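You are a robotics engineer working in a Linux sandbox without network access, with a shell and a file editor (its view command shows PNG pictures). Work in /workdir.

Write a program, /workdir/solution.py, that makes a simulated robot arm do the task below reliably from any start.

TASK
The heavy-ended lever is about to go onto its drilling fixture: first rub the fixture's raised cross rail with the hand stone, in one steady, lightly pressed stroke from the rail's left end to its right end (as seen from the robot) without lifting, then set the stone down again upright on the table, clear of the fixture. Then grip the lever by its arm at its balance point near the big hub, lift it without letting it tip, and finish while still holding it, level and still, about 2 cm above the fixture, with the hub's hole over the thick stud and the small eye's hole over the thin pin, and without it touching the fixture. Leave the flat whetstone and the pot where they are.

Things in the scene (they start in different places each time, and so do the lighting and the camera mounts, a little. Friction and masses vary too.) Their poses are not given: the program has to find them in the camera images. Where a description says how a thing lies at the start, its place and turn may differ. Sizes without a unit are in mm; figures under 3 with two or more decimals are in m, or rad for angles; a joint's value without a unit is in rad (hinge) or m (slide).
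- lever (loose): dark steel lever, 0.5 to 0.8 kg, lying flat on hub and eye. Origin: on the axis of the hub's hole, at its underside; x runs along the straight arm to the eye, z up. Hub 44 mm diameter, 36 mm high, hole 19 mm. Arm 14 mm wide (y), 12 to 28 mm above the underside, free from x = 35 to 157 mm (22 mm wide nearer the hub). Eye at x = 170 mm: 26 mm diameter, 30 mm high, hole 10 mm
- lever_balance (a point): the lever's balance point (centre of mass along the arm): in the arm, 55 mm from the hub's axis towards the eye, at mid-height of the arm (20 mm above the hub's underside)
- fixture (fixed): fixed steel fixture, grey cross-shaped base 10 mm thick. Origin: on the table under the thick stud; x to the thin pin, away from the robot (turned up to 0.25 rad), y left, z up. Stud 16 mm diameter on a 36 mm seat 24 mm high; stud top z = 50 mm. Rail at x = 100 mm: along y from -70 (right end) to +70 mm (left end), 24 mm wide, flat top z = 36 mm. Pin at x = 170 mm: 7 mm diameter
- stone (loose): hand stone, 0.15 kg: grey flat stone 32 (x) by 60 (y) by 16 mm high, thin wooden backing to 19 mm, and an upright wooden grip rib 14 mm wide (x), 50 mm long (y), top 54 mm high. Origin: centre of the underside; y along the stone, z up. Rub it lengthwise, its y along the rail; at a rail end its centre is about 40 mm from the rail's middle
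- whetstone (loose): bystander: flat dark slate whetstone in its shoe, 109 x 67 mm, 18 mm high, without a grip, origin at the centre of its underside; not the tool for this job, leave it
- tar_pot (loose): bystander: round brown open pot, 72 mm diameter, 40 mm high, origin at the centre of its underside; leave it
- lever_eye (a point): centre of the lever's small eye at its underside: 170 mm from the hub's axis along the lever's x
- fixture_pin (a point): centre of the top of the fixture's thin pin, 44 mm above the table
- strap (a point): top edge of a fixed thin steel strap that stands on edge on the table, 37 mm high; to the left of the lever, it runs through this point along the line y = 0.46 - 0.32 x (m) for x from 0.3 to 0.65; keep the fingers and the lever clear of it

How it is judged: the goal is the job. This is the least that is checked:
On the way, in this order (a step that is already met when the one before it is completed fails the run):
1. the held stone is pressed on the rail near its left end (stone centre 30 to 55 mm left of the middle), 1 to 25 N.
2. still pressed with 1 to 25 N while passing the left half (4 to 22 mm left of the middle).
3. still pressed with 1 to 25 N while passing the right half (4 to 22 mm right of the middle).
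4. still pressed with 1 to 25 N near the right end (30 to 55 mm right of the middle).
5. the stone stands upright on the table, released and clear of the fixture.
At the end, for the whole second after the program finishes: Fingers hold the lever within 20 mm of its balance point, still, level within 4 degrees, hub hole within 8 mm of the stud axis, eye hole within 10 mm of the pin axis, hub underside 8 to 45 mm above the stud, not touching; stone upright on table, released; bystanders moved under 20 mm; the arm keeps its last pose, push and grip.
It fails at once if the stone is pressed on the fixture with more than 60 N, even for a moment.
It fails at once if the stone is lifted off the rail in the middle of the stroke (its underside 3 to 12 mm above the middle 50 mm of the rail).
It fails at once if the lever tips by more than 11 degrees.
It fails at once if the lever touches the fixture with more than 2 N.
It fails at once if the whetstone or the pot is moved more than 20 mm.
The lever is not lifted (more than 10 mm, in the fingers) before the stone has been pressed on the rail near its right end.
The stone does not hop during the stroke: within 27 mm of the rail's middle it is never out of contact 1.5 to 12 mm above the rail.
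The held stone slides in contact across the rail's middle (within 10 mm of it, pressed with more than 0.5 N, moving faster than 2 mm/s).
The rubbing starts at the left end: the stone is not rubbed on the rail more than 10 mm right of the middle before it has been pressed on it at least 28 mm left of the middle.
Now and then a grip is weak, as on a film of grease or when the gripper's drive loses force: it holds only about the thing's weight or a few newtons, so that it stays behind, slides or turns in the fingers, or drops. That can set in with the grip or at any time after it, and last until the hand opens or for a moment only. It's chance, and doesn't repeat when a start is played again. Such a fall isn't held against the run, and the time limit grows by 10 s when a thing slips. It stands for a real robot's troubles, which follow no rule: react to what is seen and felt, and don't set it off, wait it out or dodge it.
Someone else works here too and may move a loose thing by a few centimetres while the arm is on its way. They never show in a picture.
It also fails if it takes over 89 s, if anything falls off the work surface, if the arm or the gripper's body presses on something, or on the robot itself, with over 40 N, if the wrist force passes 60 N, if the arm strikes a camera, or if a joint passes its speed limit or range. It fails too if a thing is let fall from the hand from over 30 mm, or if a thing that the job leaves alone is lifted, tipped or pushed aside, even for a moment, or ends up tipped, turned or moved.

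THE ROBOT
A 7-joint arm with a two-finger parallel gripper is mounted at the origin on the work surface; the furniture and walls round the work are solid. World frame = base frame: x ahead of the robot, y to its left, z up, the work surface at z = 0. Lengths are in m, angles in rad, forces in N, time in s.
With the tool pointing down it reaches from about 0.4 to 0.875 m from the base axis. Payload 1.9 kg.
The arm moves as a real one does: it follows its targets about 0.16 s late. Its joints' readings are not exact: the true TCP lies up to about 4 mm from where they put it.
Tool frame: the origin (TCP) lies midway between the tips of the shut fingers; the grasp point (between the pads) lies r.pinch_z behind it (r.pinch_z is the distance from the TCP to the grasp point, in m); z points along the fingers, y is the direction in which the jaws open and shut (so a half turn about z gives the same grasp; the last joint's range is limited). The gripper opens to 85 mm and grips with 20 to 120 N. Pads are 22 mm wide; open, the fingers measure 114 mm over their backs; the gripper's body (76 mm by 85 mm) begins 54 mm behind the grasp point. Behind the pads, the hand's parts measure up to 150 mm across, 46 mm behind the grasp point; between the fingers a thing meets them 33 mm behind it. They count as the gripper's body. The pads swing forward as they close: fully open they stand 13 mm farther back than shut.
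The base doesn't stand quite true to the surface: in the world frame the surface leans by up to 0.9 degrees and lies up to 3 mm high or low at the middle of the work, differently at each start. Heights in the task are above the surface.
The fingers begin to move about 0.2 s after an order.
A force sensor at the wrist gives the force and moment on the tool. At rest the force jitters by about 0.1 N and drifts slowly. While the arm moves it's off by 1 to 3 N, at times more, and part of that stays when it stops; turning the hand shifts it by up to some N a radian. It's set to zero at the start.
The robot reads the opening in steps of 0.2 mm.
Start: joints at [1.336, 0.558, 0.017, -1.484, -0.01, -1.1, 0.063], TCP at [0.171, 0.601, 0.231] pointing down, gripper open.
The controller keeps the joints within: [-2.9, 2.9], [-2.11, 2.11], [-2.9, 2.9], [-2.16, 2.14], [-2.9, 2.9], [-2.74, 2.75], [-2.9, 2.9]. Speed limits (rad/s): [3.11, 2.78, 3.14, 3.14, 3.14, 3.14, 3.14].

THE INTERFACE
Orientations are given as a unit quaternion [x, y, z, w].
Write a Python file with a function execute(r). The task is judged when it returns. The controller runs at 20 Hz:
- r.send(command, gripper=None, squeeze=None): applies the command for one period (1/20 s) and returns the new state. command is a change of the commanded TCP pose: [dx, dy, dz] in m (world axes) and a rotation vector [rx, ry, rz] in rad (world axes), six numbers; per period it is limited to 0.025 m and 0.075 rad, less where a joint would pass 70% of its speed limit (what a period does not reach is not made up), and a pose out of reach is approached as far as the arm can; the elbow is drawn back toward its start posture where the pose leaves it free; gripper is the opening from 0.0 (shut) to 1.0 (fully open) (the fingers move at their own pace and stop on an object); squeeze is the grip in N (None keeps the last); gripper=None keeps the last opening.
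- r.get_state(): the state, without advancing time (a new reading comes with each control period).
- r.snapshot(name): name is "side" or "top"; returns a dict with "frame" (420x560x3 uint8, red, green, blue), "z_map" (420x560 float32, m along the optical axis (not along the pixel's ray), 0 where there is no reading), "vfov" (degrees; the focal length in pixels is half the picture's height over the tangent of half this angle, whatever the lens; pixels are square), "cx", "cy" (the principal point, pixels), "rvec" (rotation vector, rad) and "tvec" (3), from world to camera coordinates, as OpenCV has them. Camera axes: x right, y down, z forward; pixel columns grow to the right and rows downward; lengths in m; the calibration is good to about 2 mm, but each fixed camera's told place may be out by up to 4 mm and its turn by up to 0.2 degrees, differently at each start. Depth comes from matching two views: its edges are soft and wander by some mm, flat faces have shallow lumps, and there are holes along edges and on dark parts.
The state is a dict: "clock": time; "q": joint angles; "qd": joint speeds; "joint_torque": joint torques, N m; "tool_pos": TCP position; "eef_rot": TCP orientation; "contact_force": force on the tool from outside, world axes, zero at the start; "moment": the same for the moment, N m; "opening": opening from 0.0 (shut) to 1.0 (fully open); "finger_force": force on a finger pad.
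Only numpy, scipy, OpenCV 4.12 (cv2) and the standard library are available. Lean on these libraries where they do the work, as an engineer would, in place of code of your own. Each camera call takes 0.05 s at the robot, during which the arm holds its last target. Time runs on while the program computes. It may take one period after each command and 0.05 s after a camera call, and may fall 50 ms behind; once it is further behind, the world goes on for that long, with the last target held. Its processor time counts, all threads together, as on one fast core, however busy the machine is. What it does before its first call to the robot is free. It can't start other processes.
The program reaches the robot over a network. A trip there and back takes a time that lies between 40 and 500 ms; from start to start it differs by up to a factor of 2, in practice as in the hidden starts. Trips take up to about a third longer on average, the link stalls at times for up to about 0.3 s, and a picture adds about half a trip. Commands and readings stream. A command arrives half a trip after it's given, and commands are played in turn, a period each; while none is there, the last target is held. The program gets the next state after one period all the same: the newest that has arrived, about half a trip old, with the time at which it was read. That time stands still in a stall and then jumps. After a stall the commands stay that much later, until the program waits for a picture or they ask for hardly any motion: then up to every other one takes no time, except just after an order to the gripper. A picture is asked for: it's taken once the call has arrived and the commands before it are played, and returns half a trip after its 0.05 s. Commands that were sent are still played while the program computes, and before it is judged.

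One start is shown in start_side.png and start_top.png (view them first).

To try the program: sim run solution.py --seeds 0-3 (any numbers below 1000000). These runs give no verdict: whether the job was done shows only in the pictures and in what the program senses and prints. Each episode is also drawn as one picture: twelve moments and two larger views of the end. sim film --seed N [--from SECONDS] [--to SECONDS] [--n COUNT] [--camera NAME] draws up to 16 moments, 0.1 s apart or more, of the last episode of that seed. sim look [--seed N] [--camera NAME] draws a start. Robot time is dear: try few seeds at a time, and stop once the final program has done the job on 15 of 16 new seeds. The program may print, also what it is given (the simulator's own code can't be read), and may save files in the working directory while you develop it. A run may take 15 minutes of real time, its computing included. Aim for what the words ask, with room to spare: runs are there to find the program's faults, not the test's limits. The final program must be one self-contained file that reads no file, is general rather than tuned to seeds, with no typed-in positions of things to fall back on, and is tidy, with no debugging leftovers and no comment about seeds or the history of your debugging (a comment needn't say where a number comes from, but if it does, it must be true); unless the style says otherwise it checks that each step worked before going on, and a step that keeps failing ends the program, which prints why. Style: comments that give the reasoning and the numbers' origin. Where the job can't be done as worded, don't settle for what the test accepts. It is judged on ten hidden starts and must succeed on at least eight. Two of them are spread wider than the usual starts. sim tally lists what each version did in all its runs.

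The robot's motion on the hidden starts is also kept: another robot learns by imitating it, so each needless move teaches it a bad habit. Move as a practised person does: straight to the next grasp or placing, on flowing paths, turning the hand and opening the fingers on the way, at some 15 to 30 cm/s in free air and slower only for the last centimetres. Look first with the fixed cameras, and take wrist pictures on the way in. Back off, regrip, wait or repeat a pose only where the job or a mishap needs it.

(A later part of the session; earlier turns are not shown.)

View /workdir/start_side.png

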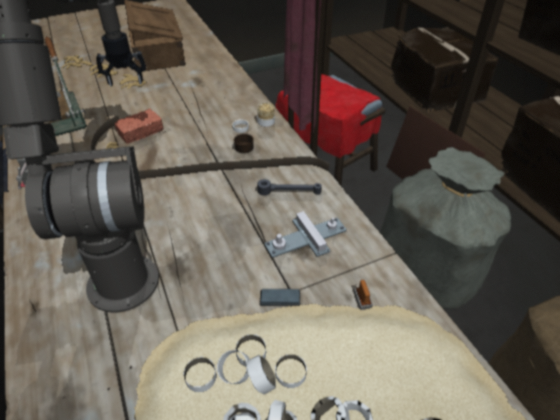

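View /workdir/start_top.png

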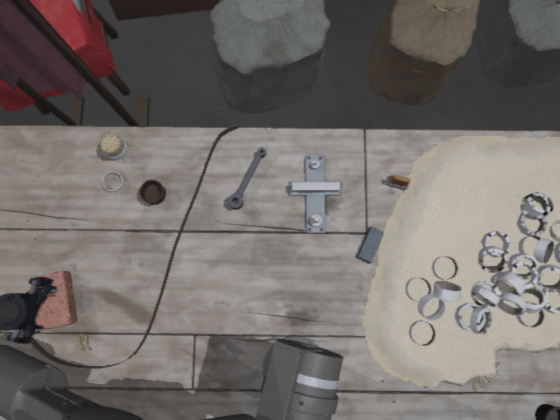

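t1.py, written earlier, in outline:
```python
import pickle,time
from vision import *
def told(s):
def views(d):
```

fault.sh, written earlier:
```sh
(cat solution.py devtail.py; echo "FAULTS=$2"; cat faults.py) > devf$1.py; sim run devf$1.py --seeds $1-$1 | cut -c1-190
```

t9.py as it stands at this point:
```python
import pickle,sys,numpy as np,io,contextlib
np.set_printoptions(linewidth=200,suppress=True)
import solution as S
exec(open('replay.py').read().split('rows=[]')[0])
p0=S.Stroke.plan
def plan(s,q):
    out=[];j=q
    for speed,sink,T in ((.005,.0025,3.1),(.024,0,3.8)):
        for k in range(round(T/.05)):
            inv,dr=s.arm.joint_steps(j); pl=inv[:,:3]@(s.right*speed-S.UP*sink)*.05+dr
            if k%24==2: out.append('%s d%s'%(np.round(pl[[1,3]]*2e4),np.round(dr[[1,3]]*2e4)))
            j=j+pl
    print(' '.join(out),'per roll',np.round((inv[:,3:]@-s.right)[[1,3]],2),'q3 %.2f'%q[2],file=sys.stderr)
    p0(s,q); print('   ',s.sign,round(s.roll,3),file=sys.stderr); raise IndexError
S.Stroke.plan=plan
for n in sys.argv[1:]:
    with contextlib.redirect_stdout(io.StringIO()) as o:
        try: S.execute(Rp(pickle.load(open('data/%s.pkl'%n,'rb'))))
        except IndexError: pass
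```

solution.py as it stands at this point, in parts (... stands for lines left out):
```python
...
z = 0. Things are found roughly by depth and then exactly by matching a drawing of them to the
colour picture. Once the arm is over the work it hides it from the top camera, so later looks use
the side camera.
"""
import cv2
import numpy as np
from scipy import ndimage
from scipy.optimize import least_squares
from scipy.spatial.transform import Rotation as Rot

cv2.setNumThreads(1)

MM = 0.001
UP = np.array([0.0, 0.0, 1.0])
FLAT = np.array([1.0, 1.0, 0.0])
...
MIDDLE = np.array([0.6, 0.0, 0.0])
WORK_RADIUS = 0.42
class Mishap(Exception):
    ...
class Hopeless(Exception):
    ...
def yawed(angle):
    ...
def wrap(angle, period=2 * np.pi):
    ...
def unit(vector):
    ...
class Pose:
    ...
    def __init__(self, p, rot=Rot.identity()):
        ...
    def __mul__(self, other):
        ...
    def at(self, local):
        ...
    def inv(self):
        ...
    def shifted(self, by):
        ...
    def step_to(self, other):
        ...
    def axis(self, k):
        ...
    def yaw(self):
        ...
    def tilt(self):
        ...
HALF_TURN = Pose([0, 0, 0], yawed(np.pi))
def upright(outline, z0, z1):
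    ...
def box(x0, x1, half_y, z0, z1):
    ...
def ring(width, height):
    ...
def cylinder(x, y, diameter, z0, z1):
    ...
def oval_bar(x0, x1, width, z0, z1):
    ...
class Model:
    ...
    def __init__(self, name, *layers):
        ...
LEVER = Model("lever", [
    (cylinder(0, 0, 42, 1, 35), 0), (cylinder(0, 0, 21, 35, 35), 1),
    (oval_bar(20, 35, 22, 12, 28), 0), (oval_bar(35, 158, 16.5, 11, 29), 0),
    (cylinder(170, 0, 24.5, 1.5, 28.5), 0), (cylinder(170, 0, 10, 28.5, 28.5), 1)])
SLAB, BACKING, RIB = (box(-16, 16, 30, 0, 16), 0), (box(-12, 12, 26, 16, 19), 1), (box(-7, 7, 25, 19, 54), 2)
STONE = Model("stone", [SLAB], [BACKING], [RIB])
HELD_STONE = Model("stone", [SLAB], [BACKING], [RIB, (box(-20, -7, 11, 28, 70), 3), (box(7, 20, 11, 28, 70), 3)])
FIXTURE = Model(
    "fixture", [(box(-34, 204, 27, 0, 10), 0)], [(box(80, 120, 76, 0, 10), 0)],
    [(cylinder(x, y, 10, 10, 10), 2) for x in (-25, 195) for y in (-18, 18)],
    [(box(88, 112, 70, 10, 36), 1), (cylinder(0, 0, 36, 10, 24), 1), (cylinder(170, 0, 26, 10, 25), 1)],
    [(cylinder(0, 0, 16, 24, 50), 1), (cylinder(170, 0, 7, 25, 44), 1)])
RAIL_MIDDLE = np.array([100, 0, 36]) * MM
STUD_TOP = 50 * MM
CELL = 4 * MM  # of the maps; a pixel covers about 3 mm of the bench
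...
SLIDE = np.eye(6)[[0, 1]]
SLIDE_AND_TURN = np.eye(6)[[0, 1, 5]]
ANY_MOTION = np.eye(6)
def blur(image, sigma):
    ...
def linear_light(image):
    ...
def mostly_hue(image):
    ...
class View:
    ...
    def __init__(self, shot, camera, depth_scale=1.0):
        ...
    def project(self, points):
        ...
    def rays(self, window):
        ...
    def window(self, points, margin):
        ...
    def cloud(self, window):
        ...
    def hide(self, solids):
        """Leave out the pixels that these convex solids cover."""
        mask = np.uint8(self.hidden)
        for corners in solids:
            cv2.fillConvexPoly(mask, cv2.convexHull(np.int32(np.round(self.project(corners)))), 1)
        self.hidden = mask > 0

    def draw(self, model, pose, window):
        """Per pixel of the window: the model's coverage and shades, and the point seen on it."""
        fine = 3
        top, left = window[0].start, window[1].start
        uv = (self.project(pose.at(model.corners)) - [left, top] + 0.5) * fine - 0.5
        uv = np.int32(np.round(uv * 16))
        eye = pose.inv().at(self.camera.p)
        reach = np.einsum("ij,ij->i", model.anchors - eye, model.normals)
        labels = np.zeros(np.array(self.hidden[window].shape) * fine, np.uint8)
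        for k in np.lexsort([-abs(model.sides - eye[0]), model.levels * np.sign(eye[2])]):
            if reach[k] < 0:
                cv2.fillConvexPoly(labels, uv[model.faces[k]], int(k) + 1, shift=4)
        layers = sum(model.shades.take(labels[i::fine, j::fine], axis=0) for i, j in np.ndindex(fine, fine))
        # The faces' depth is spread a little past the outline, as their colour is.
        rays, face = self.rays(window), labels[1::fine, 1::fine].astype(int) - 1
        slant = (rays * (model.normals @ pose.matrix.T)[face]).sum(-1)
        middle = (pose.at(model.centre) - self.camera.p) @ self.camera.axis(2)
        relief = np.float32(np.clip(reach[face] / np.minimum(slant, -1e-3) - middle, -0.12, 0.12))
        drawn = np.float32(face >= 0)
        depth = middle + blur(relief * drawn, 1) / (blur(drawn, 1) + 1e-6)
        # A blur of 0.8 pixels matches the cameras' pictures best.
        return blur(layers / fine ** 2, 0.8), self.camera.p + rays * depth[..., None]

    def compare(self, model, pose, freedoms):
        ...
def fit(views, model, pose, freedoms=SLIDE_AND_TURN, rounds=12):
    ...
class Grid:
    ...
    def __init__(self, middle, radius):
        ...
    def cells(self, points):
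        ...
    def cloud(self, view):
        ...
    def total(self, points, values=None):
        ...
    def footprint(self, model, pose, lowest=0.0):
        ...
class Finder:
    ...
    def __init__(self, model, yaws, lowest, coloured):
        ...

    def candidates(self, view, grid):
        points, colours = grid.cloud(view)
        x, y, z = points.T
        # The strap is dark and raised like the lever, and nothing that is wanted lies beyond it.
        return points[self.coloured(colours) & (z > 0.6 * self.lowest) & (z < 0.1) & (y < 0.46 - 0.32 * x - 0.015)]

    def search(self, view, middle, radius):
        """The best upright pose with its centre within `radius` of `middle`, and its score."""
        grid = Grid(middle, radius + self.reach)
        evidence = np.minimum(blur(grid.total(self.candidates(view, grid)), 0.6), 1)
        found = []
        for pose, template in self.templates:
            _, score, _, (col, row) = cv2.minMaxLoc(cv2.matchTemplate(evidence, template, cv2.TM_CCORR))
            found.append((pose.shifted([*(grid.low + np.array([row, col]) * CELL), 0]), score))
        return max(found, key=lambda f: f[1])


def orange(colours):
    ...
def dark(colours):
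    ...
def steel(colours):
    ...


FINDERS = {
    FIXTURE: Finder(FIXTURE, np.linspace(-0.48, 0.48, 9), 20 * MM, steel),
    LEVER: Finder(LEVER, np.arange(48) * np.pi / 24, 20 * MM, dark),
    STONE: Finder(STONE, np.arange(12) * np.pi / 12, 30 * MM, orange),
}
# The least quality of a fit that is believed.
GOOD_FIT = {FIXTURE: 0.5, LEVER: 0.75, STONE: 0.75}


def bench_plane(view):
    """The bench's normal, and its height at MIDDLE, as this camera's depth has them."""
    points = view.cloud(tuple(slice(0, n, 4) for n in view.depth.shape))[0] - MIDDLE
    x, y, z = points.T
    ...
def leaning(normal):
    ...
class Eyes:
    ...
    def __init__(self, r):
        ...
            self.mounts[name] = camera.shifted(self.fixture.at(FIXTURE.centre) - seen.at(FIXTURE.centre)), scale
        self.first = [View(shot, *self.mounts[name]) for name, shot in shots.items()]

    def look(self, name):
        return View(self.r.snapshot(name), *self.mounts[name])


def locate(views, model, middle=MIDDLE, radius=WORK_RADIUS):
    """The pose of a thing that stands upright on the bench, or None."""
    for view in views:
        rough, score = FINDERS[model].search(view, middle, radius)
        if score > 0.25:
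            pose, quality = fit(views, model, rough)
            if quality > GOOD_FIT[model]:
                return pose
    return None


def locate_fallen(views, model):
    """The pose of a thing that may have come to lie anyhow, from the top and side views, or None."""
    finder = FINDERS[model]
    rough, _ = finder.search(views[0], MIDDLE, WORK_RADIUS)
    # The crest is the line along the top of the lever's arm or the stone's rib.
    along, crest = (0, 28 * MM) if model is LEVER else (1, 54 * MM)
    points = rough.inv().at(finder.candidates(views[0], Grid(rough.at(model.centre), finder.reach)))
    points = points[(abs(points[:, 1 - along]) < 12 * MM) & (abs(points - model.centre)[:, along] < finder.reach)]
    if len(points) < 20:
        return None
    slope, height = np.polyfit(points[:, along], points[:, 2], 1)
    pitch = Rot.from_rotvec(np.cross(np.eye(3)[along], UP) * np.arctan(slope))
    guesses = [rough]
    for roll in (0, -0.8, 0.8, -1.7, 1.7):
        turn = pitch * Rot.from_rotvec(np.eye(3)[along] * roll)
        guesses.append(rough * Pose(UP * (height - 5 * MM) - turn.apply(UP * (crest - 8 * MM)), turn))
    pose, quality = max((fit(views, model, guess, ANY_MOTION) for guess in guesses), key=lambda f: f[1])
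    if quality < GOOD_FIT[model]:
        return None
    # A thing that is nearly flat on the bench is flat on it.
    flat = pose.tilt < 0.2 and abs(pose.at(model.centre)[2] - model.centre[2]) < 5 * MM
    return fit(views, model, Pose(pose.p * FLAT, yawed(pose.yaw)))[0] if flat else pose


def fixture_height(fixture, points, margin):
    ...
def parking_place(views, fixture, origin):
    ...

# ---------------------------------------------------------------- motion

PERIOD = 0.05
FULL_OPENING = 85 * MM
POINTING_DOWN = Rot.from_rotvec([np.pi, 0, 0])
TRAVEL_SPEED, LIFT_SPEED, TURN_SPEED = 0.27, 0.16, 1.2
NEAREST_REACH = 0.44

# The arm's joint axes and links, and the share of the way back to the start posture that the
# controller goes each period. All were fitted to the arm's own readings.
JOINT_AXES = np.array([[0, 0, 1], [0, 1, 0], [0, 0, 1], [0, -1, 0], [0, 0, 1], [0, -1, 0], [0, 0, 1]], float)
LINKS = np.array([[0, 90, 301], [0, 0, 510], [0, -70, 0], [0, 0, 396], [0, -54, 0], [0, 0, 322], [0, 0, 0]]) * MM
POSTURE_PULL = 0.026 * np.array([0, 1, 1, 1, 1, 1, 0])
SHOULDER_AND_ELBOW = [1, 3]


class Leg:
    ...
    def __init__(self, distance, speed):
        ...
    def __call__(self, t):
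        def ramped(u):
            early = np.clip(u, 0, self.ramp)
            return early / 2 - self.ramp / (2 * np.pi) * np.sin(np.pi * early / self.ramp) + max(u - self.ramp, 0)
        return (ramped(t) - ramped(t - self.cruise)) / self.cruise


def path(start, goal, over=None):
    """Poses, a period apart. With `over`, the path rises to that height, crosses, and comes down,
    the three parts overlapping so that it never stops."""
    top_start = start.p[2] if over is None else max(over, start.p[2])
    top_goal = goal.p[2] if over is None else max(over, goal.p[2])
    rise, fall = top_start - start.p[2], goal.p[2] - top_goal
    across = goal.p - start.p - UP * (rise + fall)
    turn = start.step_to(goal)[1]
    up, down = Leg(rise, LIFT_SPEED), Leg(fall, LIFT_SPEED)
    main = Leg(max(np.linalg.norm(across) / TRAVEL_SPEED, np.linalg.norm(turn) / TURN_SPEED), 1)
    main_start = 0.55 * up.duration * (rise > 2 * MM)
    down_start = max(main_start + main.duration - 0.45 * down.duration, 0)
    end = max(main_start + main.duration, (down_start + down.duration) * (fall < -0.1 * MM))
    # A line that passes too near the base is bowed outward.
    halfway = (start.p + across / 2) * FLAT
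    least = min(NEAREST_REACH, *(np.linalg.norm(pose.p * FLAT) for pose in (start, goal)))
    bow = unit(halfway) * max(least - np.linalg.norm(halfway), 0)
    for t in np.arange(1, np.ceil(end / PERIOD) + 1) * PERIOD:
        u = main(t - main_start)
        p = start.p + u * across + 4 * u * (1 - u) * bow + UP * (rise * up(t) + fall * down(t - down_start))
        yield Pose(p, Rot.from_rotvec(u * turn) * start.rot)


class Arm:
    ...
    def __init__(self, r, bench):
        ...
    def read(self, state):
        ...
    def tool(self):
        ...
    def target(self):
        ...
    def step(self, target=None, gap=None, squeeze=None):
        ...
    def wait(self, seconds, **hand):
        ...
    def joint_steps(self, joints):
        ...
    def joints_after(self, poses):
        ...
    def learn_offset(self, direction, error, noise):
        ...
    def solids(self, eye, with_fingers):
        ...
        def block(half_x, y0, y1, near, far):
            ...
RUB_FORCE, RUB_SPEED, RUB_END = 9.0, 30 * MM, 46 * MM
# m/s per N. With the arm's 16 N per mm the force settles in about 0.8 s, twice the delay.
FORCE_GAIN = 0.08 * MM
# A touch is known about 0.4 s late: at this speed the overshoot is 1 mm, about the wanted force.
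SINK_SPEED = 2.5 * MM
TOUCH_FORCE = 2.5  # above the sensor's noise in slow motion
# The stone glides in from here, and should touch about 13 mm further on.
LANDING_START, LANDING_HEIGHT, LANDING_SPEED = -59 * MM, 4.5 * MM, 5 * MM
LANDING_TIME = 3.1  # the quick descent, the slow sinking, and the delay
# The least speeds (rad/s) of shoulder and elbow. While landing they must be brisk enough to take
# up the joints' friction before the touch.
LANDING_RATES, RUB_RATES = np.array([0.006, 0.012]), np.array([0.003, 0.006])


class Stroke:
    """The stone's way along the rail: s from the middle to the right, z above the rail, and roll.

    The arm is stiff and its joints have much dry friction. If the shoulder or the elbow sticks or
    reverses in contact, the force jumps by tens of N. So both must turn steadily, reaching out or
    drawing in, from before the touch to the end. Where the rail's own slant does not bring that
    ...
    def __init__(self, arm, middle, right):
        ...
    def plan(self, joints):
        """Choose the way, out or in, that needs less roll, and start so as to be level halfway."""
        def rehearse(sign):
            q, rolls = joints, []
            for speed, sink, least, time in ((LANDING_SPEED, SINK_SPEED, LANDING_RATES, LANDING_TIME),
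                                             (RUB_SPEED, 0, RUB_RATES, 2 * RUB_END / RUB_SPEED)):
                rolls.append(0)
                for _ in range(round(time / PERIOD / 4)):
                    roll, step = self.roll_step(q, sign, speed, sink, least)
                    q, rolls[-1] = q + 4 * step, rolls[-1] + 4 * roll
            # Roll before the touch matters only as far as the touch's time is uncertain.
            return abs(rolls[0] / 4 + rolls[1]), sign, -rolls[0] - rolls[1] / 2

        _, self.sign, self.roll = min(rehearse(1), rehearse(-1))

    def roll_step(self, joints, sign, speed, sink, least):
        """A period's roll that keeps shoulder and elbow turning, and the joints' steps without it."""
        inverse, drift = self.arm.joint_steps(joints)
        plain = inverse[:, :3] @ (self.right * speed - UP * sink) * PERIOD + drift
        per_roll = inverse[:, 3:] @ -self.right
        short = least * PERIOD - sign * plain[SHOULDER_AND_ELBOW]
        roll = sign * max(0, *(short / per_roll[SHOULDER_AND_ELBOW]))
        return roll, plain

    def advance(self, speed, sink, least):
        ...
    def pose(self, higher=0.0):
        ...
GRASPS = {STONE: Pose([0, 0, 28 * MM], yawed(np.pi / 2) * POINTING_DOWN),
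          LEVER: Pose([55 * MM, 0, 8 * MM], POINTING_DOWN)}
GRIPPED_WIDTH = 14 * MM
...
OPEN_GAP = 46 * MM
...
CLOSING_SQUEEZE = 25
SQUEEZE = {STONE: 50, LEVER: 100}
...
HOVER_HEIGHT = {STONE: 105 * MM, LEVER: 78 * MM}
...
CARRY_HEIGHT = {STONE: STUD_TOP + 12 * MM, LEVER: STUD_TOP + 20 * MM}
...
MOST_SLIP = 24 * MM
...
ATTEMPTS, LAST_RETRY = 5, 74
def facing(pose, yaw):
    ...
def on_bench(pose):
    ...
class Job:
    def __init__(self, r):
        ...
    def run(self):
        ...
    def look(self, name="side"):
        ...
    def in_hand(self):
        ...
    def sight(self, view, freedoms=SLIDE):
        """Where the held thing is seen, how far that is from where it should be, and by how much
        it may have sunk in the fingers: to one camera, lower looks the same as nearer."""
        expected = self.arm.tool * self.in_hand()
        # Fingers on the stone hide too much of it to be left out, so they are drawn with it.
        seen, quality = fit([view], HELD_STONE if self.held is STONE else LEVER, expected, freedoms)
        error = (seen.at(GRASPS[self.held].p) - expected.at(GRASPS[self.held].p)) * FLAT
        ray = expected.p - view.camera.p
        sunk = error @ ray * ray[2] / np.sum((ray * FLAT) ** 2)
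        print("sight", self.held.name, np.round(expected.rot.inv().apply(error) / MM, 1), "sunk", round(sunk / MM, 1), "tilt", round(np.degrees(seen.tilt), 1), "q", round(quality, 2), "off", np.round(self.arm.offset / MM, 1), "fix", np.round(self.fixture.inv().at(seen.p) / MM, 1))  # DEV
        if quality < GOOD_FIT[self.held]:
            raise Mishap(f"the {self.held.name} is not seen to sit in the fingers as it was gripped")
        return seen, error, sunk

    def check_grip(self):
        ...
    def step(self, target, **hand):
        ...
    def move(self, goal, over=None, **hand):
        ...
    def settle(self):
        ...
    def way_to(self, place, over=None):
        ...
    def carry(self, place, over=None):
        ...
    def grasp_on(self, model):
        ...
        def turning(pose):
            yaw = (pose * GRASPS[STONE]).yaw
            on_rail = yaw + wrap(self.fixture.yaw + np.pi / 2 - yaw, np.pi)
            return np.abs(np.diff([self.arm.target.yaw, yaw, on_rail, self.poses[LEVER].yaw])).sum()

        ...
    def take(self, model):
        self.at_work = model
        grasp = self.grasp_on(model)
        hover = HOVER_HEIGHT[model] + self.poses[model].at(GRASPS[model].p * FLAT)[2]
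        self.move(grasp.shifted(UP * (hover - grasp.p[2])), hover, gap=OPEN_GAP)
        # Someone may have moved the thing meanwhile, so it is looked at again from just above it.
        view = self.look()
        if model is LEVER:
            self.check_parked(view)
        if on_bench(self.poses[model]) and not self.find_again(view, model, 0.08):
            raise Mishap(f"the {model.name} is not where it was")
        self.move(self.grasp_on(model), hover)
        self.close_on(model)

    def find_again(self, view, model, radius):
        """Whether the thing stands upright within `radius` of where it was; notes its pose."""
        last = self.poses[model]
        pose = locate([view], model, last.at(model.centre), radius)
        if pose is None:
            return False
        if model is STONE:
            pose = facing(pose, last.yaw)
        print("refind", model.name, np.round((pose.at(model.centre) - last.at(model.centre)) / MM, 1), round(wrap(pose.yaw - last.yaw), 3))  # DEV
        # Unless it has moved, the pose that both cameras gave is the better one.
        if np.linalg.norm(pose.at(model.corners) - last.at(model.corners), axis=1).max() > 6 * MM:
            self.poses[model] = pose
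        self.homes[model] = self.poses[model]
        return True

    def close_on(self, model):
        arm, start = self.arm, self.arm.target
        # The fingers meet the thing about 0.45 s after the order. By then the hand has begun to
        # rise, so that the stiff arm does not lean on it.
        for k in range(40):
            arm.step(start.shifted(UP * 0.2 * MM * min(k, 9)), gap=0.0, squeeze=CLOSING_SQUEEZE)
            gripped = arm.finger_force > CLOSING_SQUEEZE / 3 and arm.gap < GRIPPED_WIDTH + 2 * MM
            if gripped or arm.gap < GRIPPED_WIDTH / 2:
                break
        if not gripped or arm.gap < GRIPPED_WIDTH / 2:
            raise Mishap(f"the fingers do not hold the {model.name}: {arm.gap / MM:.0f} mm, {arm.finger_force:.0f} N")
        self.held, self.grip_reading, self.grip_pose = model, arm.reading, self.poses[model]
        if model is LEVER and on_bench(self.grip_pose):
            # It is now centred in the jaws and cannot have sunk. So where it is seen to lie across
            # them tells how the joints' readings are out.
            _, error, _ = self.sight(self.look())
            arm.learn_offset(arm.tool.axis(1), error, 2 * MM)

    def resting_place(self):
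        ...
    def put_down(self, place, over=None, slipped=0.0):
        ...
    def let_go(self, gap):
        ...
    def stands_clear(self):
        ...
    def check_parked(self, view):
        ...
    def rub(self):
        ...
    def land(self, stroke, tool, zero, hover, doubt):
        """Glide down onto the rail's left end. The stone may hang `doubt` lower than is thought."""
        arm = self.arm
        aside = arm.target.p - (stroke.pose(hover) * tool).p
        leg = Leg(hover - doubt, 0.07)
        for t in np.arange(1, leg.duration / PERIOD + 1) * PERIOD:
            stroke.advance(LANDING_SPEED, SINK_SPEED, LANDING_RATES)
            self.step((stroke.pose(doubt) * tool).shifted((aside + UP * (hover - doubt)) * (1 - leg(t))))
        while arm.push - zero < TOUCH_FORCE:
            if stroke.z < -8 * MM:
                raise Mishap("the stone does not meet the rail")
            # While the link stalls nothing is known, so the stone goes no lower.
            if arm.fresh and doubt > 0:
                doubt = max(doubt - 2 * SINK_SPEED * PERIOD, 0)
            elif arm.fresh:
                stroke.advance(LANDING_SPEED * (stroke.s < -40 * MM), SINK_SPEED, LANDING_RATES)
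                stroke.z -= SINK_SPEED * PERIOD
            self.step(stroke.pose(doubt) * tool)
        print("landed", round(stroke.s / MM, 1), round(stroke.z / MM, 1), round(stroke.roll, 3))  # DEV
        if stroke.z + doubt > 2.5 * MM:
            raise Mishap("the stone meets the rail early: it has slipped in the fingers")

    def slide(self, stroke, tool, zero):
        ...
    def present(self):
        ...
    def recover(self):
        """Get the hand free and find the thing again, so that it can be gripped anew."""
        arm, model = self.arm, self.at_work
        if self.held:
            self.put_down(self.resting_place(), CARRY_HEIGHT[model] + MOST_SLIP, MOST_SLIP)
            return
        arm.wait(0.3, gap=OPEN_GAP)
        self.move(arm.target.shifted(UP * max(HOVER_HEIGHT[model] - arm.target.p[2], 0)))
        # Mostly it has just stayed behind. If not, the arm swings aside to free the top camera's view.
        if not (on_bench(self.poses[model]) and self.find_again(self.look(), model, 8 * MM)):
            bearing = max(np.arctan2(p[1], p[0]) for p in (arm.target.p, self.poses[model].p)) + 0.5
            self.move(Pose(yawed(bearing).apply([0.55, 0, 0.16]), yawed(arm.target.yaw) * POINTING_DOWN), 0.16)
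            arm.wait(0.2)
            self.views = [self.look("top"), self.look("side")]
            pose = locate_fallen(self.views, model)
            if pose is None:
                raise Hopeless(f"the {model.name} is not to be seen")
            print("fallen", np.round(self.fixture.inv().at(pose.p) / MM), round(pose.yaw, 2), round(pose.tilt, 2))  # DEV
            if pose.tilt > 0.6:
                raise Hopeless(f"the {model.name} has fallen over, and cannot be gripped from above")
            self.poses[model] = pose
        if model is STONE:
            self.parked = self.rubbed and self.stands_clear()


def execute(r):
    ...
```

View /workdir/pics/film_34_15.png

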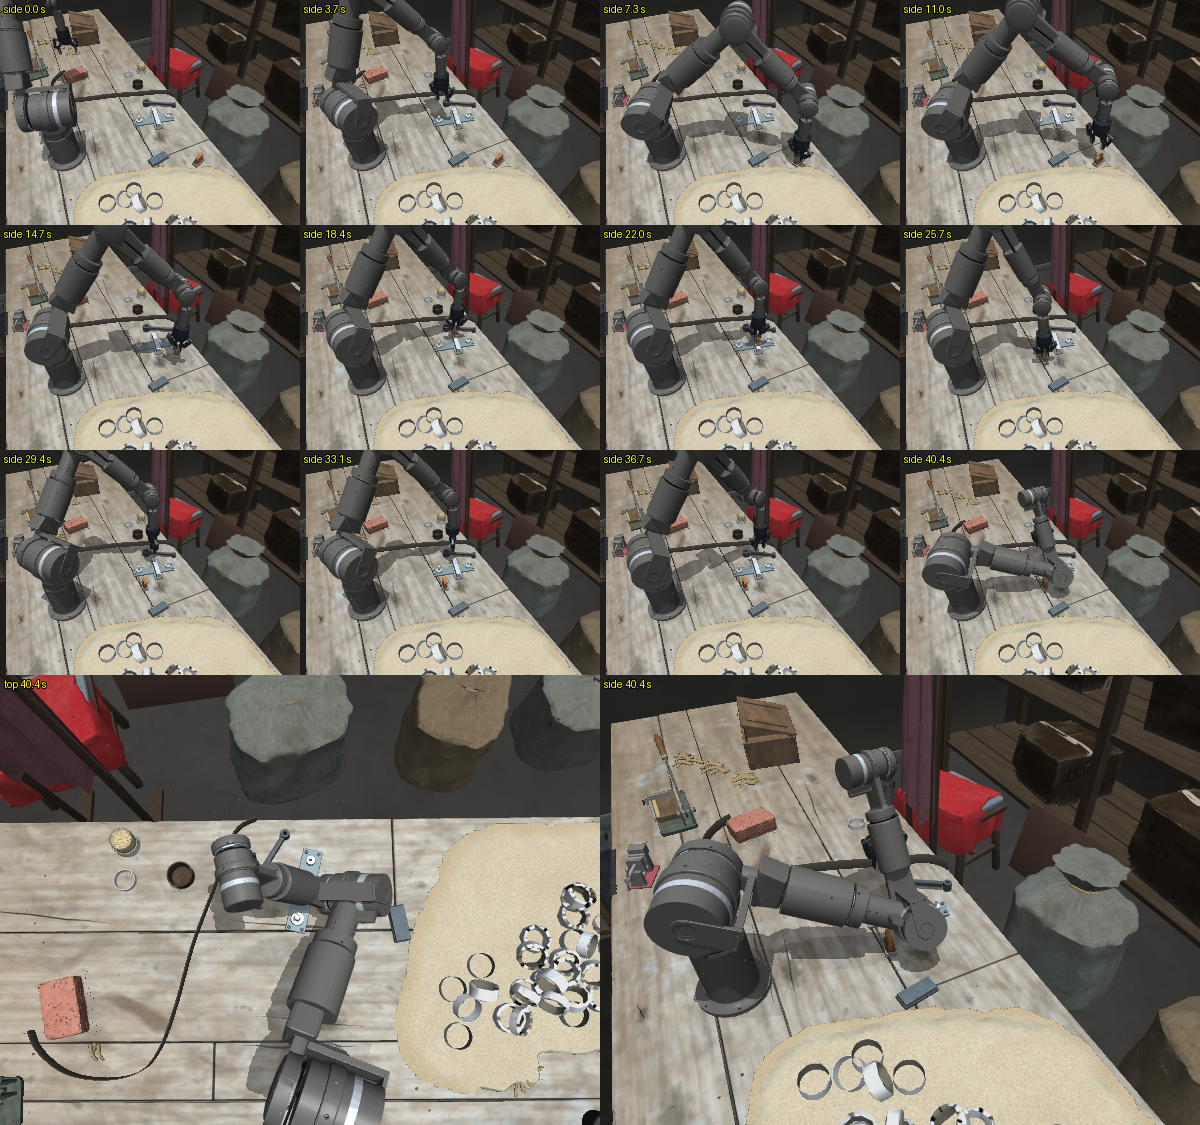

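```bash
cd /workdir; python3 - <<'E'
s=open('solution.py').read()
def rep(a,b):
    global s
    assert a in s,a
    s=s.replace(a,b)
rep('''    def search(self, view, middle, radius):
        """The best upright pose with its centre within `radius` of `middle`, and its score."""''','''    def search(self, view, middle, radius, yaw=None):
        """The best upright pose with its centre within `radius` of `middle`, and its score.
        With `yaw`, only turns within 1 rad of it count."""''')
rep('''        for pose, template in self.templates:
            _, score''','''        for pose, template in self.templates:
            if yaw is not None and abs(wrap(pose.yaw - yaw)) > 1:
                continue
            _, score''')
rep('''def locate(views, model, middle=MIDDLE, radius=WORK_RADIUS):''','''def locate(views, model, middle=MIDDLE, radius=WORK_RADIUS, yaw=None):''')
rep('''search(view, middle, radius)
        if score > 0.25:
            pose, quality = fit(views, model, rough)
            if quality > GOOD_FIT[model]:
''','''search(view, middle, radius, yaw)
        if score > 0.25:
            pose, quality = fit(views, model, rough)
            # A thing at another height would be put in one place by depth and in another by colour.
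            if quality > GOOD_FIT[model] and np.linalg.norm(pose.at(model.centre) - rough.at(model.centre)) < 18 * MM:
''')
rep('''        pose = locate([view], model, last.at(model.centre), radius)
''','''        # Half hidden, the lever could be taken for itself end to end; a nudge does not turn it so far.
        pose = locate([view], model, last.at(model.centre), radius, last.yaw if model is LEVER else None)
''')
a=s.index("        grasp = self.grasp_on(model)\n        hover");b=s.index("        self.move(self.grasp_on(model), hover)")
s=s[:a]+'''        hover = HOVER_HEIGHT[model] + self.poses[model].at(GRASPS[model].p * FLAT)[2]
        # Someone may move the thing meanwhile, so it is looked at again from just above it, and
        # once more if it has been moved to where the hand hides it.
        for _ in range(2):
            grasp, before = self.grasp_on(model), self.poses[model]
            self.move(grasp.shifted(UP * (hover - grasp.p[2])), hover, gap=OPEN_GAP)
            view = self.look()
            if model is LEVER:
                self.check_parked(view)
            if on_bench(before) and not self.find_again(view, model, 0.08):
                raise Mishap(f"the {model.name} is not where it was")
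            moved = np.linalg.norm((self.poses[model].p - before.p)) > 12 * MM
            if not (moved and view.hidden_share(self.poses[model].at(model.corners)) > 0.2):
                break
'''+s[b:]
rep('''    def draw(self''','''    def hidden_share(self, points):
        u, v = self.project(points).T
        return ndimage.map_coordinates(np.uint8(self.hidden), [v, u], order=0).mean()

    def draw(self''')
rep('''    turn = start.step_to(goal)[1]
''','''    turn = start.step_to(goal)[1]
    if abs(twist(goal)) > MOST_TWIST + 0.3:
        raise Hopeless("the hand cannot turn that far")
    if abs(twist(start) + turn[2] - twist(goal)) > np.pi:  # the short way leads through the joint's stop
        turn -= 2 * np.pi * unit(turn)
''')
rep('''def path(start''','''def bearing(pose):
    return np.arctan2(pose.p[1], pose.p[0])


def twist(tool):
    """The hand's turn away from the arm's direction: within 0.3 rad, that of the last joint."""
    return wrap(tool.yaw - bearing(tool))


def path(start''')
rep('''NEAREST_REACH = 0.44
''','''NEAREST_REACH = 0.44
# The last joint stops at 2.9 rad; asked for more, the controller swings the elbow down instead.
MOST_TWIST = 2.2
''')
rep('''            yaw = (pose * GRASPS[STONE]).yaw
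''','''            if abs(twist(pose * GRASPS[STONE])) > MOST_TWIST:
                return np.inf
            yaw = (pose * GRASPS[STONE]).yaw
''')
rep('''            bearing = max(np.arctan2(p[1], p[0]) for p in (arm.target.p, self.poses[model].p)) + 0.5
            self.move(Pose(yawed(bearing).apply([0.55, 0, 0.16]), yawed(arm.target.yaw) * POINTING_DOWN), 0.16)
''','''            swing = Pose([0, 0, 0], yawed(max(bearing(arm.target), bearing(self.poses[model])) + 0.5))
            self.move(swing * Pose([0.55, 0, 0.16], yawed(twist(arm.target)) * POINTING_DOWN), 0.16)
''')
# stroke plan
a=s.index("        def rehearse(sign):");b=s.index("    def roll_step")
s=s[:a]+'''        def rehearse(sign):
            start = 0.0
            for _ in range(2):  # the roll at the start alters the posture, and with it the roll needed
                q, rolls = joints + start * self.arm.joint_steps(joints)[0][:, 3:] @ -self.right, []
                for speed, sink, least, time in ((LANDING_SPEED, SINK_SPEED, LANDING_RATES, LANDING_TIME),
                                                 (RUB_SPEED, 0, RUB_RATES, 2 * RUB_END / RUB_SPEED)):
                    rolls.append(0)
                    for _ in range(8):
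                        roll, step = self.roll_step(q, sign, speed, sink, least)
                        periods = time / PERIOD / 8
                        q, rolls[-1] = q + periods * step, rolls[-1] + periods * roll
                start = -rolls[0] - rolls[1] / 2
            # Roll before the touch matters only as far as the touch's time is uncertain.
            return abs(rolls[0] / 4 + rolls[1]), sign, start

        _, self.sign, self.roll = min(rehearse(1), rehearse(-1))

'''+s[b:]
rep("return roll, plain\n","return roll, plain + roll * per_roll\n")
rep("and the joints' steps without it.","and all the joints' steps.")
rep("LANDING_TIME = 3.1  # the quick descent, the slow sinking, and the delay","LANDING_TIME = 2.4  # the sinking, and the delay")
rep('''            stroke.advance(LANDING_SPEED, SINK_SPEED, LANDING_RATES)
            self.step((stroke.pose(doubt)''','''            stroke.s += LANDING_SPEED * PERIOD
            self.step((stroke.pose(doubt)''')
open('solution.py','w').write(s)
E
python3 t9.py r216812215 r216803144 r216798324 r216743269 r216421898 r216483277 r216482727 2>&1 | grep -v per
cat > t10.py <<'E'
import pickle,sys,numpy as np,glob,solution as S
from solution import *
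np.set_printoptions(linewidth=200,suppress=True)
rng=np.random.default_rng(0)
for f in sorted(glob.glob('data/r216[478]*.pkl')):
    d=pickle.load(open(f,'rb'))
    class R0:
        k=0
        def snapshot(s,n): s.k+=1; return d['pics'][s.k-1][2]
        def get_state(s): return d['pics'][s.k-1][3]
    r=R0();E=Eyes(r);A=Arm(r,E.bench);out=[f[5:15]]
    for m,k in((STONE,2),(LEVER,4)):
        r.k=k;v=E.look('side');A.read(r.get_state());v.hide(A.solids(v.camera.p,True))
        p0=locate(E.first,m);q0=fit(E.first,m,p0)[1]; rough,sc=FINDERS[m].search(v,p0.at(m.centre),.08,p0.yaw if m is LEVER else None)
        p,q=fit([v],m,rough); flip=Pose(p.at(m.centre*[2,0,0]),p.rot*yawed(np.pi))
        out.append('| q0 %.2f sc %.2f q %.2f d %.0f hid %.2f'%(q0,sc,q,np.linalg.norm(p.at(m.centre)-rough.at(m.centre))*1e3,v.hidden_share(p.at(m.corners))))
        if m is LEVER: out.append('flip %.2f %.2f'%(fit([v],m,flip)[1],fit(E.first,m,flip)[1]))
    print(*out)
E
export OMP_NUM_THREADS=1 OPENBLAS_NUM_THREADS=1; python3 t10.py
```

```text
    -1 0.058
    -1 0.078
    -1 0.022
    -1 0.027
    1 -0.017
    1 -0.046
    -1 0.02
r216421898 | q0 0.97 sc 0.76 q 0.96 d 7 hid 0.04 | q0 0.96 sc 0.67 q 0.96 d 1 hid 0.00 flip 0.80 0.80
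r216482727 | q0 0.98 sc 0.86 q 0.99 d 3 hid 0.00 | q0 0.97 sc 0.74 q 0.97 d 5 hid 0.00 flip 0.80 0.82
r216483277 | q0 0.97 sc 0.86 q 0.98 d 1 hid 0.00 | q0 0.97 sc 0.64 q 0.97 d 1 hid 0.00 flip 0.79 0.80
r216485985 | q0 0.96 sc 0.87 q 0.97 d 2 hid 0.04 | q0 0.97 sc 0.63 q 0.96 d 1 hid 0.00 flip 0.73 0.82
r216743269 | q0 0.95 sc 0.75 q 0.97 d 1 hid 0.21 | q0 0.97 sc 0.68 q 0.97 d 4 hid 0.00 flip 0.81 0.81
r216743837 | q0 0.96 sc 0.85 q 0.95 d 4 hid 0.00 | q0 0.97 sc 0.58 q 0.98 d 8 hid 0.00 flip 0.83 0.83
r216744503 | q0 0.96 sc 0.86 q 0.96 d 3 hid 0.08 | q0 0.95 sc 0.63 q 0.98 d 5 hid 0.00 flip 0.82 0.83
r216747993 | q0 0.96 sc 0.82 q 0.98 d 5 hid 0.29 | q0 0.98 sc 0.67 q 0.99 d 4 hid 0.00 flip 0.77 0.83
r216798324 | q0 0.96 sc 0.82 q 0.98 d 3 hid 0.04 | q0 0.97 sc 0.63 q 0.94 d 5 hid 0.00 flip 0.80 0.83
r216801390 | q0 0.97 sc 0.81 q 0.98 d 4 hid 0.00 | q0 0.96 sc 0.62 q 0.96 d 4 hid 0.01 flip 0.78 0.79
r216803144 | q0 0.95 sc 0.82 q 0.96 d 2 hid 0.12 | q0 0.97 sc 0.60 q 0.97 d 6 hid 0.00 flip 0.79 0.77
r216812215 | q0 0.93 sc 0.89 q 0.95 d 0 hid 0.04 | q0 0.97 sc 0.66 q 0.97 d 1 hid 0.00 flip 0.78 0.79
```

```bash
cd /workdir; sed -e 's/^\( *\)start = -rolls\[0\] - rolls\[1\] \/ 2/&; print("   ",sign,np.round(rolls,3),np.round(self.arm.joint_steps(q)[0][[1,3],3:]@-self.right,2),file=__import__("sys").stderr)/; s/for _ in range(2):  # the roll/for _ in range(4):  # the roll/' solution.py > sol_dbg.py; sed 's/import solution as S/import sol_dbg as S/; s/^exec(open(.replay.py.).read()/&.replace("import solution as S","")/' t9.py > t9b.py; python3 t9b.py r216812215 r216803144 2>&1
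```

```text
[9. 6.] d[ 7. 12.] [8. 2.] d[6. 9.] [ 6. -0.] d[4. 6.] [ -6. -18.] d[4. 5.] [ -6. -16.] d[3. 4.] [ -5. -14.] d[2. 3.] [ -4. -11.] d[2. 3.] per roll [0.3  0.79] q3 0.08
    1 [0.028 0.098] [0.4  0.81]
    1 [0.029 0.112] [0.36 0.8 ]
    1 [0.03  0.114] [0.36 0.8 ]
    1 [0.03  0.115] [0.36 0.8 ]
    -1 [-0.269 -0.173] [-0.34  0.61]
    -1 [-0.058 -0.   ] [0.52 0.79]
    -1 [-0.119  0.   ] [0.25 0.78]
    -1 [-0.092  0.   ] [0.33 0.8 ]
    -1 0.092
[12. 13.] d[ 9. 18.] [10.  8.] d[ 8. 13.] [9. 5.] d[6. 9.] [-2. -8.] d[5. 7.] [-2. -6.] d[4. 6.] [-1. -4.] d[3. 4.] [-0. -2.] d[2. 3.] per roll [0.33 0.83] q3 0.14
    1 [0.009 0.049] [0.37 0.84]
    1 [0.009 0.052] [0.35 0.83]
    1 [0.009 0.052] [0.35 0.83]
    1 [0.009 0.052] [0.35 0.83]
    -1 [-0.224 -0.269] [-0.24  0.7 ]
    -1 [-0.069 -0.017] [0.52 0.84]
    -1 [-0.119 -0.006] [0.3  0.82]
    -1 [-0.102 -0.011] [0.35 0.83]
    -1 0.107
```

```bash
cd /workdir; rm sol_dbg.py t9b.py; python3 - <<'E'
s=open('solution.py').read()
def rep(a,b):
    global s
    assert a in s,a
    s=s.replace(a,b)
a=s.index("        def rehearse(sign):");b=s.index("    def roll_step")
s=s[:a]+'''        per_roll = self.arm.joint_steps(joints)[0][:, 3:] @ -self.right

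        def rehearse(start, sign):
            """The roll gathered while landing and while rubbing, in six long steps each."""
            q, rolls = joints + start * per_roll, np.zeros(2)
            for k, (speed, sink, least, time) in enumerate([(LANDING_SPEED, SINK_SPEED, LANDING_RATES, LANDING_TIME),
                                                            (RUB_SPEED, 0, RUB_RATES, 2 * RUB_END / RUB_SPEED)]):
                periods = time / PERIOD / 6
                for _ in range(6):
                    roll, step = self.roll_step(q, sign, speed, sink, least)
                    q = q + periods * step
                    rolls[k] += periods * roll
            return rolls

        choices = []
        for sign in (1, -1):
            start = brentq(lambda roll: roll + rehearse(roll, sign) @ [1, 0.5], 0, -0.3 * sign, xtol=0.005)
            # Roll before the touch matters only as far as the touch's time is uncertain.
            choices.append((abs(rehearse(start, sign) @ [0.25, 1]), sign, start))
        _, self.sign, self.roll = min(choices)

'''+s[b:]
rep("roll = sign * max(0, *(short / per_roll[SHOULDER_AND_ELBOW]))","# Near the base the roll hardly turns the shoulder, so what is asked of it is bounded.\n        needed = max(short / np.maximum(per_roll[SHOULDER_AND_ELBOW], 0.1))\n        roll = sign * np.clip(needed, 0, MOST_ROLL_RATE * PERIOD)")
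rep("np.array([0.003, 0.006])\n","np.array([0.003, 0.006])\nMOST_ROLL_RATE = 0.06\n")
rep("import least_squares","import brentq, least_squares")
rep("GOOD_FIT = {FIXTURE: 0.5, LEVER: 0.75, STONE: 0.75}","GOOD_FIT = {FIXTURE: 0.5, LEVER: 0.86, STONE: 0.8}\nGOOD_FIT_HELD = 0.75")
rep("# The least quality of a fit that is believed.","# The least quality of a fit that is believed. True fits of the loose things reach 0.93 or more;\n# the lever taken end to end reaches 0.83.")
rep("if quality < GOOD_FIT[self.held]:","if quality < GOOD_FIT_HELD:")
open('solution.py','w').write(s)
E
python3 t9.py r216812215 r216803144 r216798324 r216743269 r216421898 r216483277 r216482727 2>&1 | grep -v per
sh fault.sh 15 "[('present_lever',0,16,17),('present_lever',14,2,14.6),('settle_lever',2,16,20)]" &
sh fault.sh 12 "[('rub_stone',20,2,14.6),('land_stone',0,12,20),('put_down_stone',12,12,20)]" > o2.txt; wait; cat o2.txt
```

```text
    -1 0.099
    -1 0.11
    -1 0.022
    -1 0.028
    1 -0.018
    1 -0.046
    -1 0.02
seed 15: ran (37.65 s, 0.43 s of it while the program computed)
  peaks (forces smoothed over 0.04 s; joint_speed as a share of its limit): {'wrist_N': 25.67, 'joint_speed': 0.44}
  printed:
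    refind stone [ 0.1 -0.5  0. ] -0.028
    plan -1 0.099
    sight stone [-3.8  2.1 -0.4] sunk -1.1 tilt 5.6 q 0.93 off [0. 0. 0.] fix [95.7 61.  65. ]
    landed -42.2 -2.1 -0.004
    stroke [ 9.2 14.  10.9] -1.4 -0.006
    down 3.3 [  12. -120.    0.]
    refind stone [-0.8  2.7  0. ] -0.016
    refind lever [-0.3 -0.5  0. ] -0.002
    sight lever [-0.  -4.6  0. ] sunk 3.9 tilt 0.1 q 0.98 off [-3.   0.7  0. ] fix [ 68.3 140.6   1.4]
    INJECT present_lever 0 16 17 t 24.8
    Trying again: the lever has left the fingers.
    refind lever [-1.8 -2.2  0. ] -0.005
    refind stone [-0.8  2.5 -0. ] -0.014
    refind lever [-1.8 -2.8 -0. ] -0.009
    sight lever [-0.2 -2.  -0. ] sunk 1.6 tilt 0.1 q 0.98 off [-4.2 -3.3  0. ] fix [ 69.2 143.    2.5]
    INJECT present_lever 14 2 14.6 t 30.3
    Trying again: the lever has left the fingers.
    fallen [ 50. 138.  12.] -0.35 1.43
    Stopped: the lever has fallen over, and cannot be gripped from above.
    r217215379 end 36.2
seed 15 drawn, picture: /workdir/pics/film_35_15.png
1 run
seed 12: stopped at 19.41 s: the force at the wrist passed 60 N (19.41 s, 0.43 s of it while the program computed)
  peaks (forces smoothed over 0.04 s; joint_speed as a share of its limit): {'wrist_N': 63.5, 'joint_speed': 0.19}
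  printed:
    refind stone [ 0.3 -2.5  0. ] -0.002
    INJECT rub_stone 20 2 14.6 t 6.9
    plan -1 0.11
    Trying again: the stone has left the fingers.
    fallen [ 145. -182.    0.] 2.29 0.0
    refind stone [-1.3 -3.1 -0. ] -0.014
    plan -1 0.092
    sight stone [-3.4  1.5 -0.3] sunk -0.3 tilt 5.2 q 0.93 off [0. 0. 0.] fix [96.6 62.4 64.3]
    INJECT land_stone 0 12 20 t 18.8
seed 12 drawn, picture: /workdir/pics/film_36_12.png
1 run
```

```bash
cd /workdir; sim film --seed 15 --from 31.2 --to 32.7 --n 12 --camera side
```

View /workdir/pics/film_35_15.png

```text
picture: /workdir/pics/part_0_15.png
```

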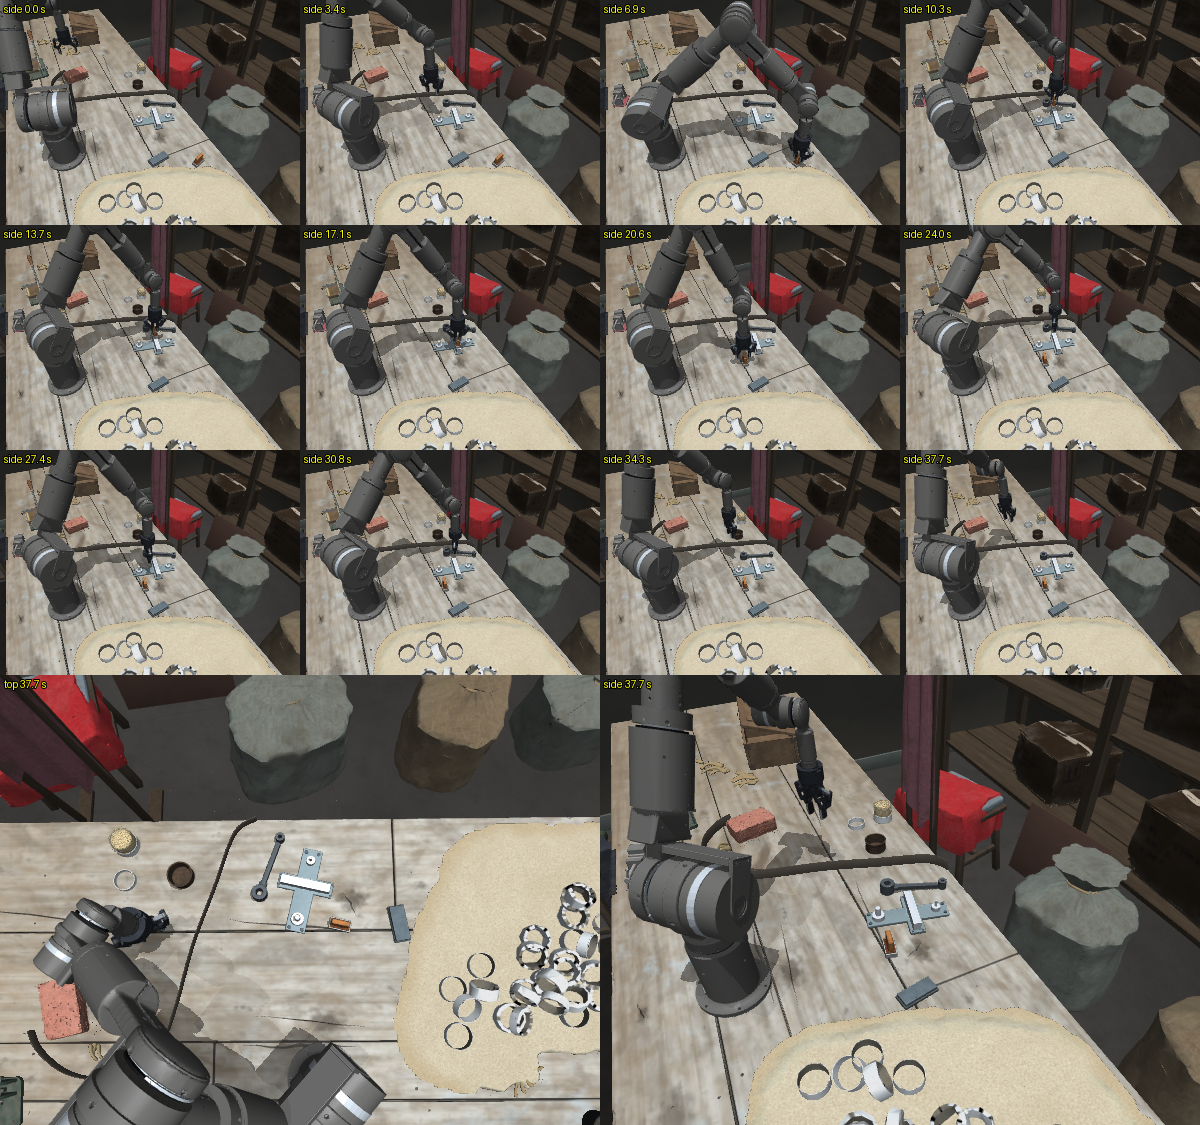

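```bash
cd /workdir; cat > t11.py <<'E'
import pickle,sys,numpy as np,solution as S
from solution import *
from t1 import overlay
np.set_printoptions(linewidth=200,suppress=True)
d=pickle.load(open('data/%s.pkl'%sys.argv[1],'rb'));m=getattr(S,sys.argv[2])
class R0:
    k=0
    def snapshot(s,n): s.k+=1; return d['pics'][s.k-1][2]
r=R0();E=Eyes(r);f0=S.fit;ims=[]
def fit(views,model,pose,*a,**k):
    p,q=f0(views,model,pose,*a,**k);print(np.round(pose.p*1e3),round(pose.yaw,2),round(pose.tilt,2),'->',np.round(p.p*1e3),round(p.yaw,2),round(p.tilt,2),'q %.3f'%q); return p,q
S.fit=fit
for k in [i for i,p in enumerate(d['pics']) if p[0]=='top'][1:]:
    r.k=k;V=[E.look('top'),E.look('side')]; p=locate_fallen(V,m); print('locate',locate(V,m) is not None)
    ims+=[overlay(v,m,p or locate(E.first,m),50,5) for v in V]
cv2.imwrite('v.png',np.hstack(ims))
E
python3 t11.py r217215379 LEVER
```

View /workdir/v.png

```text
[490. 171.   0.] -0.39 0.0 -> [493. 171.  -2.] -0.34 0.14 q 0.945
[489. 171.  -2.] -0.39 0.06 -> [495. 176.  -2.] -0.34 0.38 q 0.946
[483. 158.   4.] -0.39 0.8 -> [493. 170.  -1.] -0.34 0.06 q 0.946
[494. 184.   4.] -0.39 0.8 -> [496. 178.  -6.] -0.35 0.5 q 0.953
[482. 152.  21.] -0.39 1.7 -> [486. 151.  19.] -0.35 1.78 q 0.929
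[497. 189.  21.] -0.39 1.7 -> [499. 186.  12.] -0.35 1.43 q 0.954
[490. 171.   0.] -0.39 0.0 -> [493. 168.   0.] -0.35 0.0 q 0.946
locate True
```

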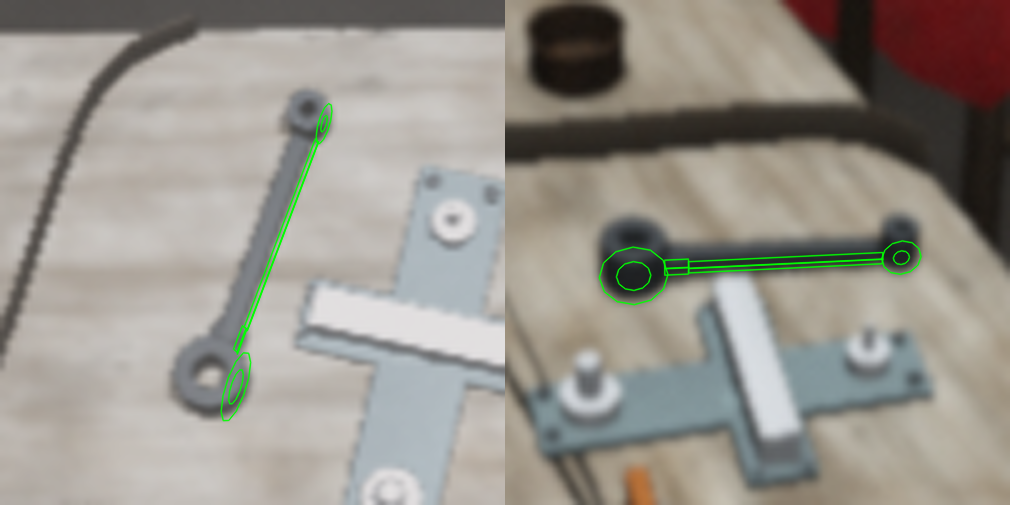

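```bash
cd /workdir; python3 - <<'E'
s=open('solution.py').read()
def rep(a,b):
    global s
    assert a in s,a
    s=s.replace(a,b)
rep('''    guesses = [rough]
    for roll in (0, -0.8, 0.8, -1.7, 1.7):''','''    if model is LEVER:
        # Its roll hardly shows in a picture. On its side it is 16 mm wide, which the fingers feel.
        rolls, freedoms = [0], np.vstack([ANY_MOTION[[0, 1, 2, 5]], [0, 0, 0, *rough.axis(1)]])
    else:
        rolls, freedoms = [0, -0.8, 0.8, -1.7, 1.7], ANY_MOTION
    guesses = [rough]
    for roll in rolls:''')
rep("fit(views, model, guess, ANY_MOTION) for guess in guesses","fit(views, model, guess, freedoms, 20) for guess in guesses")
rep('''    flat = pose.tilt < 0.2 and abs(pose.at(model.centre)[2] - model.centre[2]) < 5 * MM
''','''    flat = abs(pose.at(model.corners)[:, 2] - model.corners[:, 2]).max() < 8 * MM
''')
rep("arm.gap < GRIPPED_WIDTH + 2 * MM","arm.gap < GRIPPED_WIDTH + 0.6 * MM")
rep("    if quality < GOOD_FIT[model]:\n        return None\n    # A thing","    if quality < GOOD_FIT_HELD:\n        return None\n    # A thing")
s=s.replace("GOOD_FIT_HELD","FAIR_FIT").replace("FAIR_FIT = 0.75","FAIR_FIT = 0.75  # for a thing in the fingers, or one that has fallen among others")
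open('solution.py','w').write(s)
E
python3 t11.py r217215379 LEVER
sh fault.sh 13 "[('present_lever',16,1,14.3),('settle_lever',2,16,20)]" &
sh fault.sh 14 "[('rub_stone',22,1,14.3),('slide_stone',60,60,15),('put_down_stone',12,12,20)]" > o2.txt; wait; cat o2.txt
```

```text
[490. 171.   0.] -0.39 0.0 -> [493. 168.  -1.] -0.34 0.05 q 0.946
[489. 171.  -2.] -0.39 0.06 -> [492. 168.  -2.] -0.34 0.06 q 0.942
[490. 171.   0.] -0.39 0.0 -> [493. 168.   0.] -0.35 0.0 q 0.946
locate True
seed 13: ran (48.78 s, 0.55 s of it while the program computed)
  peaks (forces smoothed over 0.04 s; joint_speed as a share of its limit): {'wrist_N': 32.4, 'joint_speed': 0.32}; upsets: ['stone was moved 32 mm at 3.7 s']
  printed:
    refind stone [-17.9 -27.7   0. ] 0.013
    plan -1 0.0
    sight stone [ 0.7 -2.5  0. ] sunk -1.8 tilt 0.1 q 0.95 off [0. 0. 0.] fix [101.2  59.1  63.7]
    landed -44.7 -0.9 -0.003
    stroke [ 8.9 11.   9.9] -0.6 -0.003
    down 2.3 [  12. -112.    0.]
    refind stone [-3.2 -0.5  0. ] -0.019
    refind lever [0.4 1.1 0. ] -0.021
    sight lever [ 0.4 -1.6 -0. ] sunk 1.4 tilt 0.2 q 0.97 off [-0.6  0.1  0. ] fix [-99.1 192.7  -0.3]
    INJECT present_lever 16 1 14.3 t 21.8
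    Trying again: the lever has left the fingers.
    refind lever [-4.  -4.2  0. ] 0.005
    refind stone [-3.5 -0.9  0. ] -0.021
    refind lever [ 0.6  0.8 -0. ] -0.012
    sight lever [ 0.2 -1.7 -0. ] sunk 1.4 tilt 0.0 q 0.97 off [-1.  -1.3  0. ] fix [-100.8  188.5    0.2]
    INJECT settle_lever 2 16 20 t 27.8
    sight lever [ 9.6 15.8  0. ] sunk -16.8 tilt 6.0 q 0.07 off [-1.4 -2.3  0. ] fix [ 9.5 15.4 78.9]
    Trying again: the lever is not seen to sit in the fingers as it was gripped.
    Trying again: the lever has left the fingers.
    fallen [ 0.  1. 26.] -0.13 0.0
    refind stone [-3.3 -0.7  0. ] -0.02
    Trying again: the lever has left the fingers.
    fallen [ 1.  1. 23.] -0.12 0.01
    refind stone [-3.1 -0.4  0. ] -0.021
    sight lever [-0.4 -0.6 -0. ] sunk 0.7 tilt 0.6 q 0.99 off [-1.4 -2.3  0. ] fix [-0.3 -1.2 71.1]
    Done: the lever is held over the fixture.
    r217434652 end 47.4
seed 13 drawn, picture: /workdir/pics/film_38_13.png
1 run
seed 14: stopped at 9.77 s: the force at the wrist passed 60 N (9.77 s, 0.19 s of it while the program computed)
  peaks (forces smoothed over 0.04 s; joint_speed as a share of its limit): {'wrist_N': 64.15, 'joint_speed': 0.42}
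  printed:
    refind stone [-3.1  1.4  0. ] 0.022
    INJECT rub_stone 22 1 14.3 t 6.4
    plan -1 0.022
    sight stone [-0.1  0.1  0. ] sunk -0.0 tilt 1.3 q 0.9 off [0. 0. 0.] fix [100.6  60.9  62.4]
seed 14 drawn, picture: /workdir/pics/film_37_14.png
1 run
```

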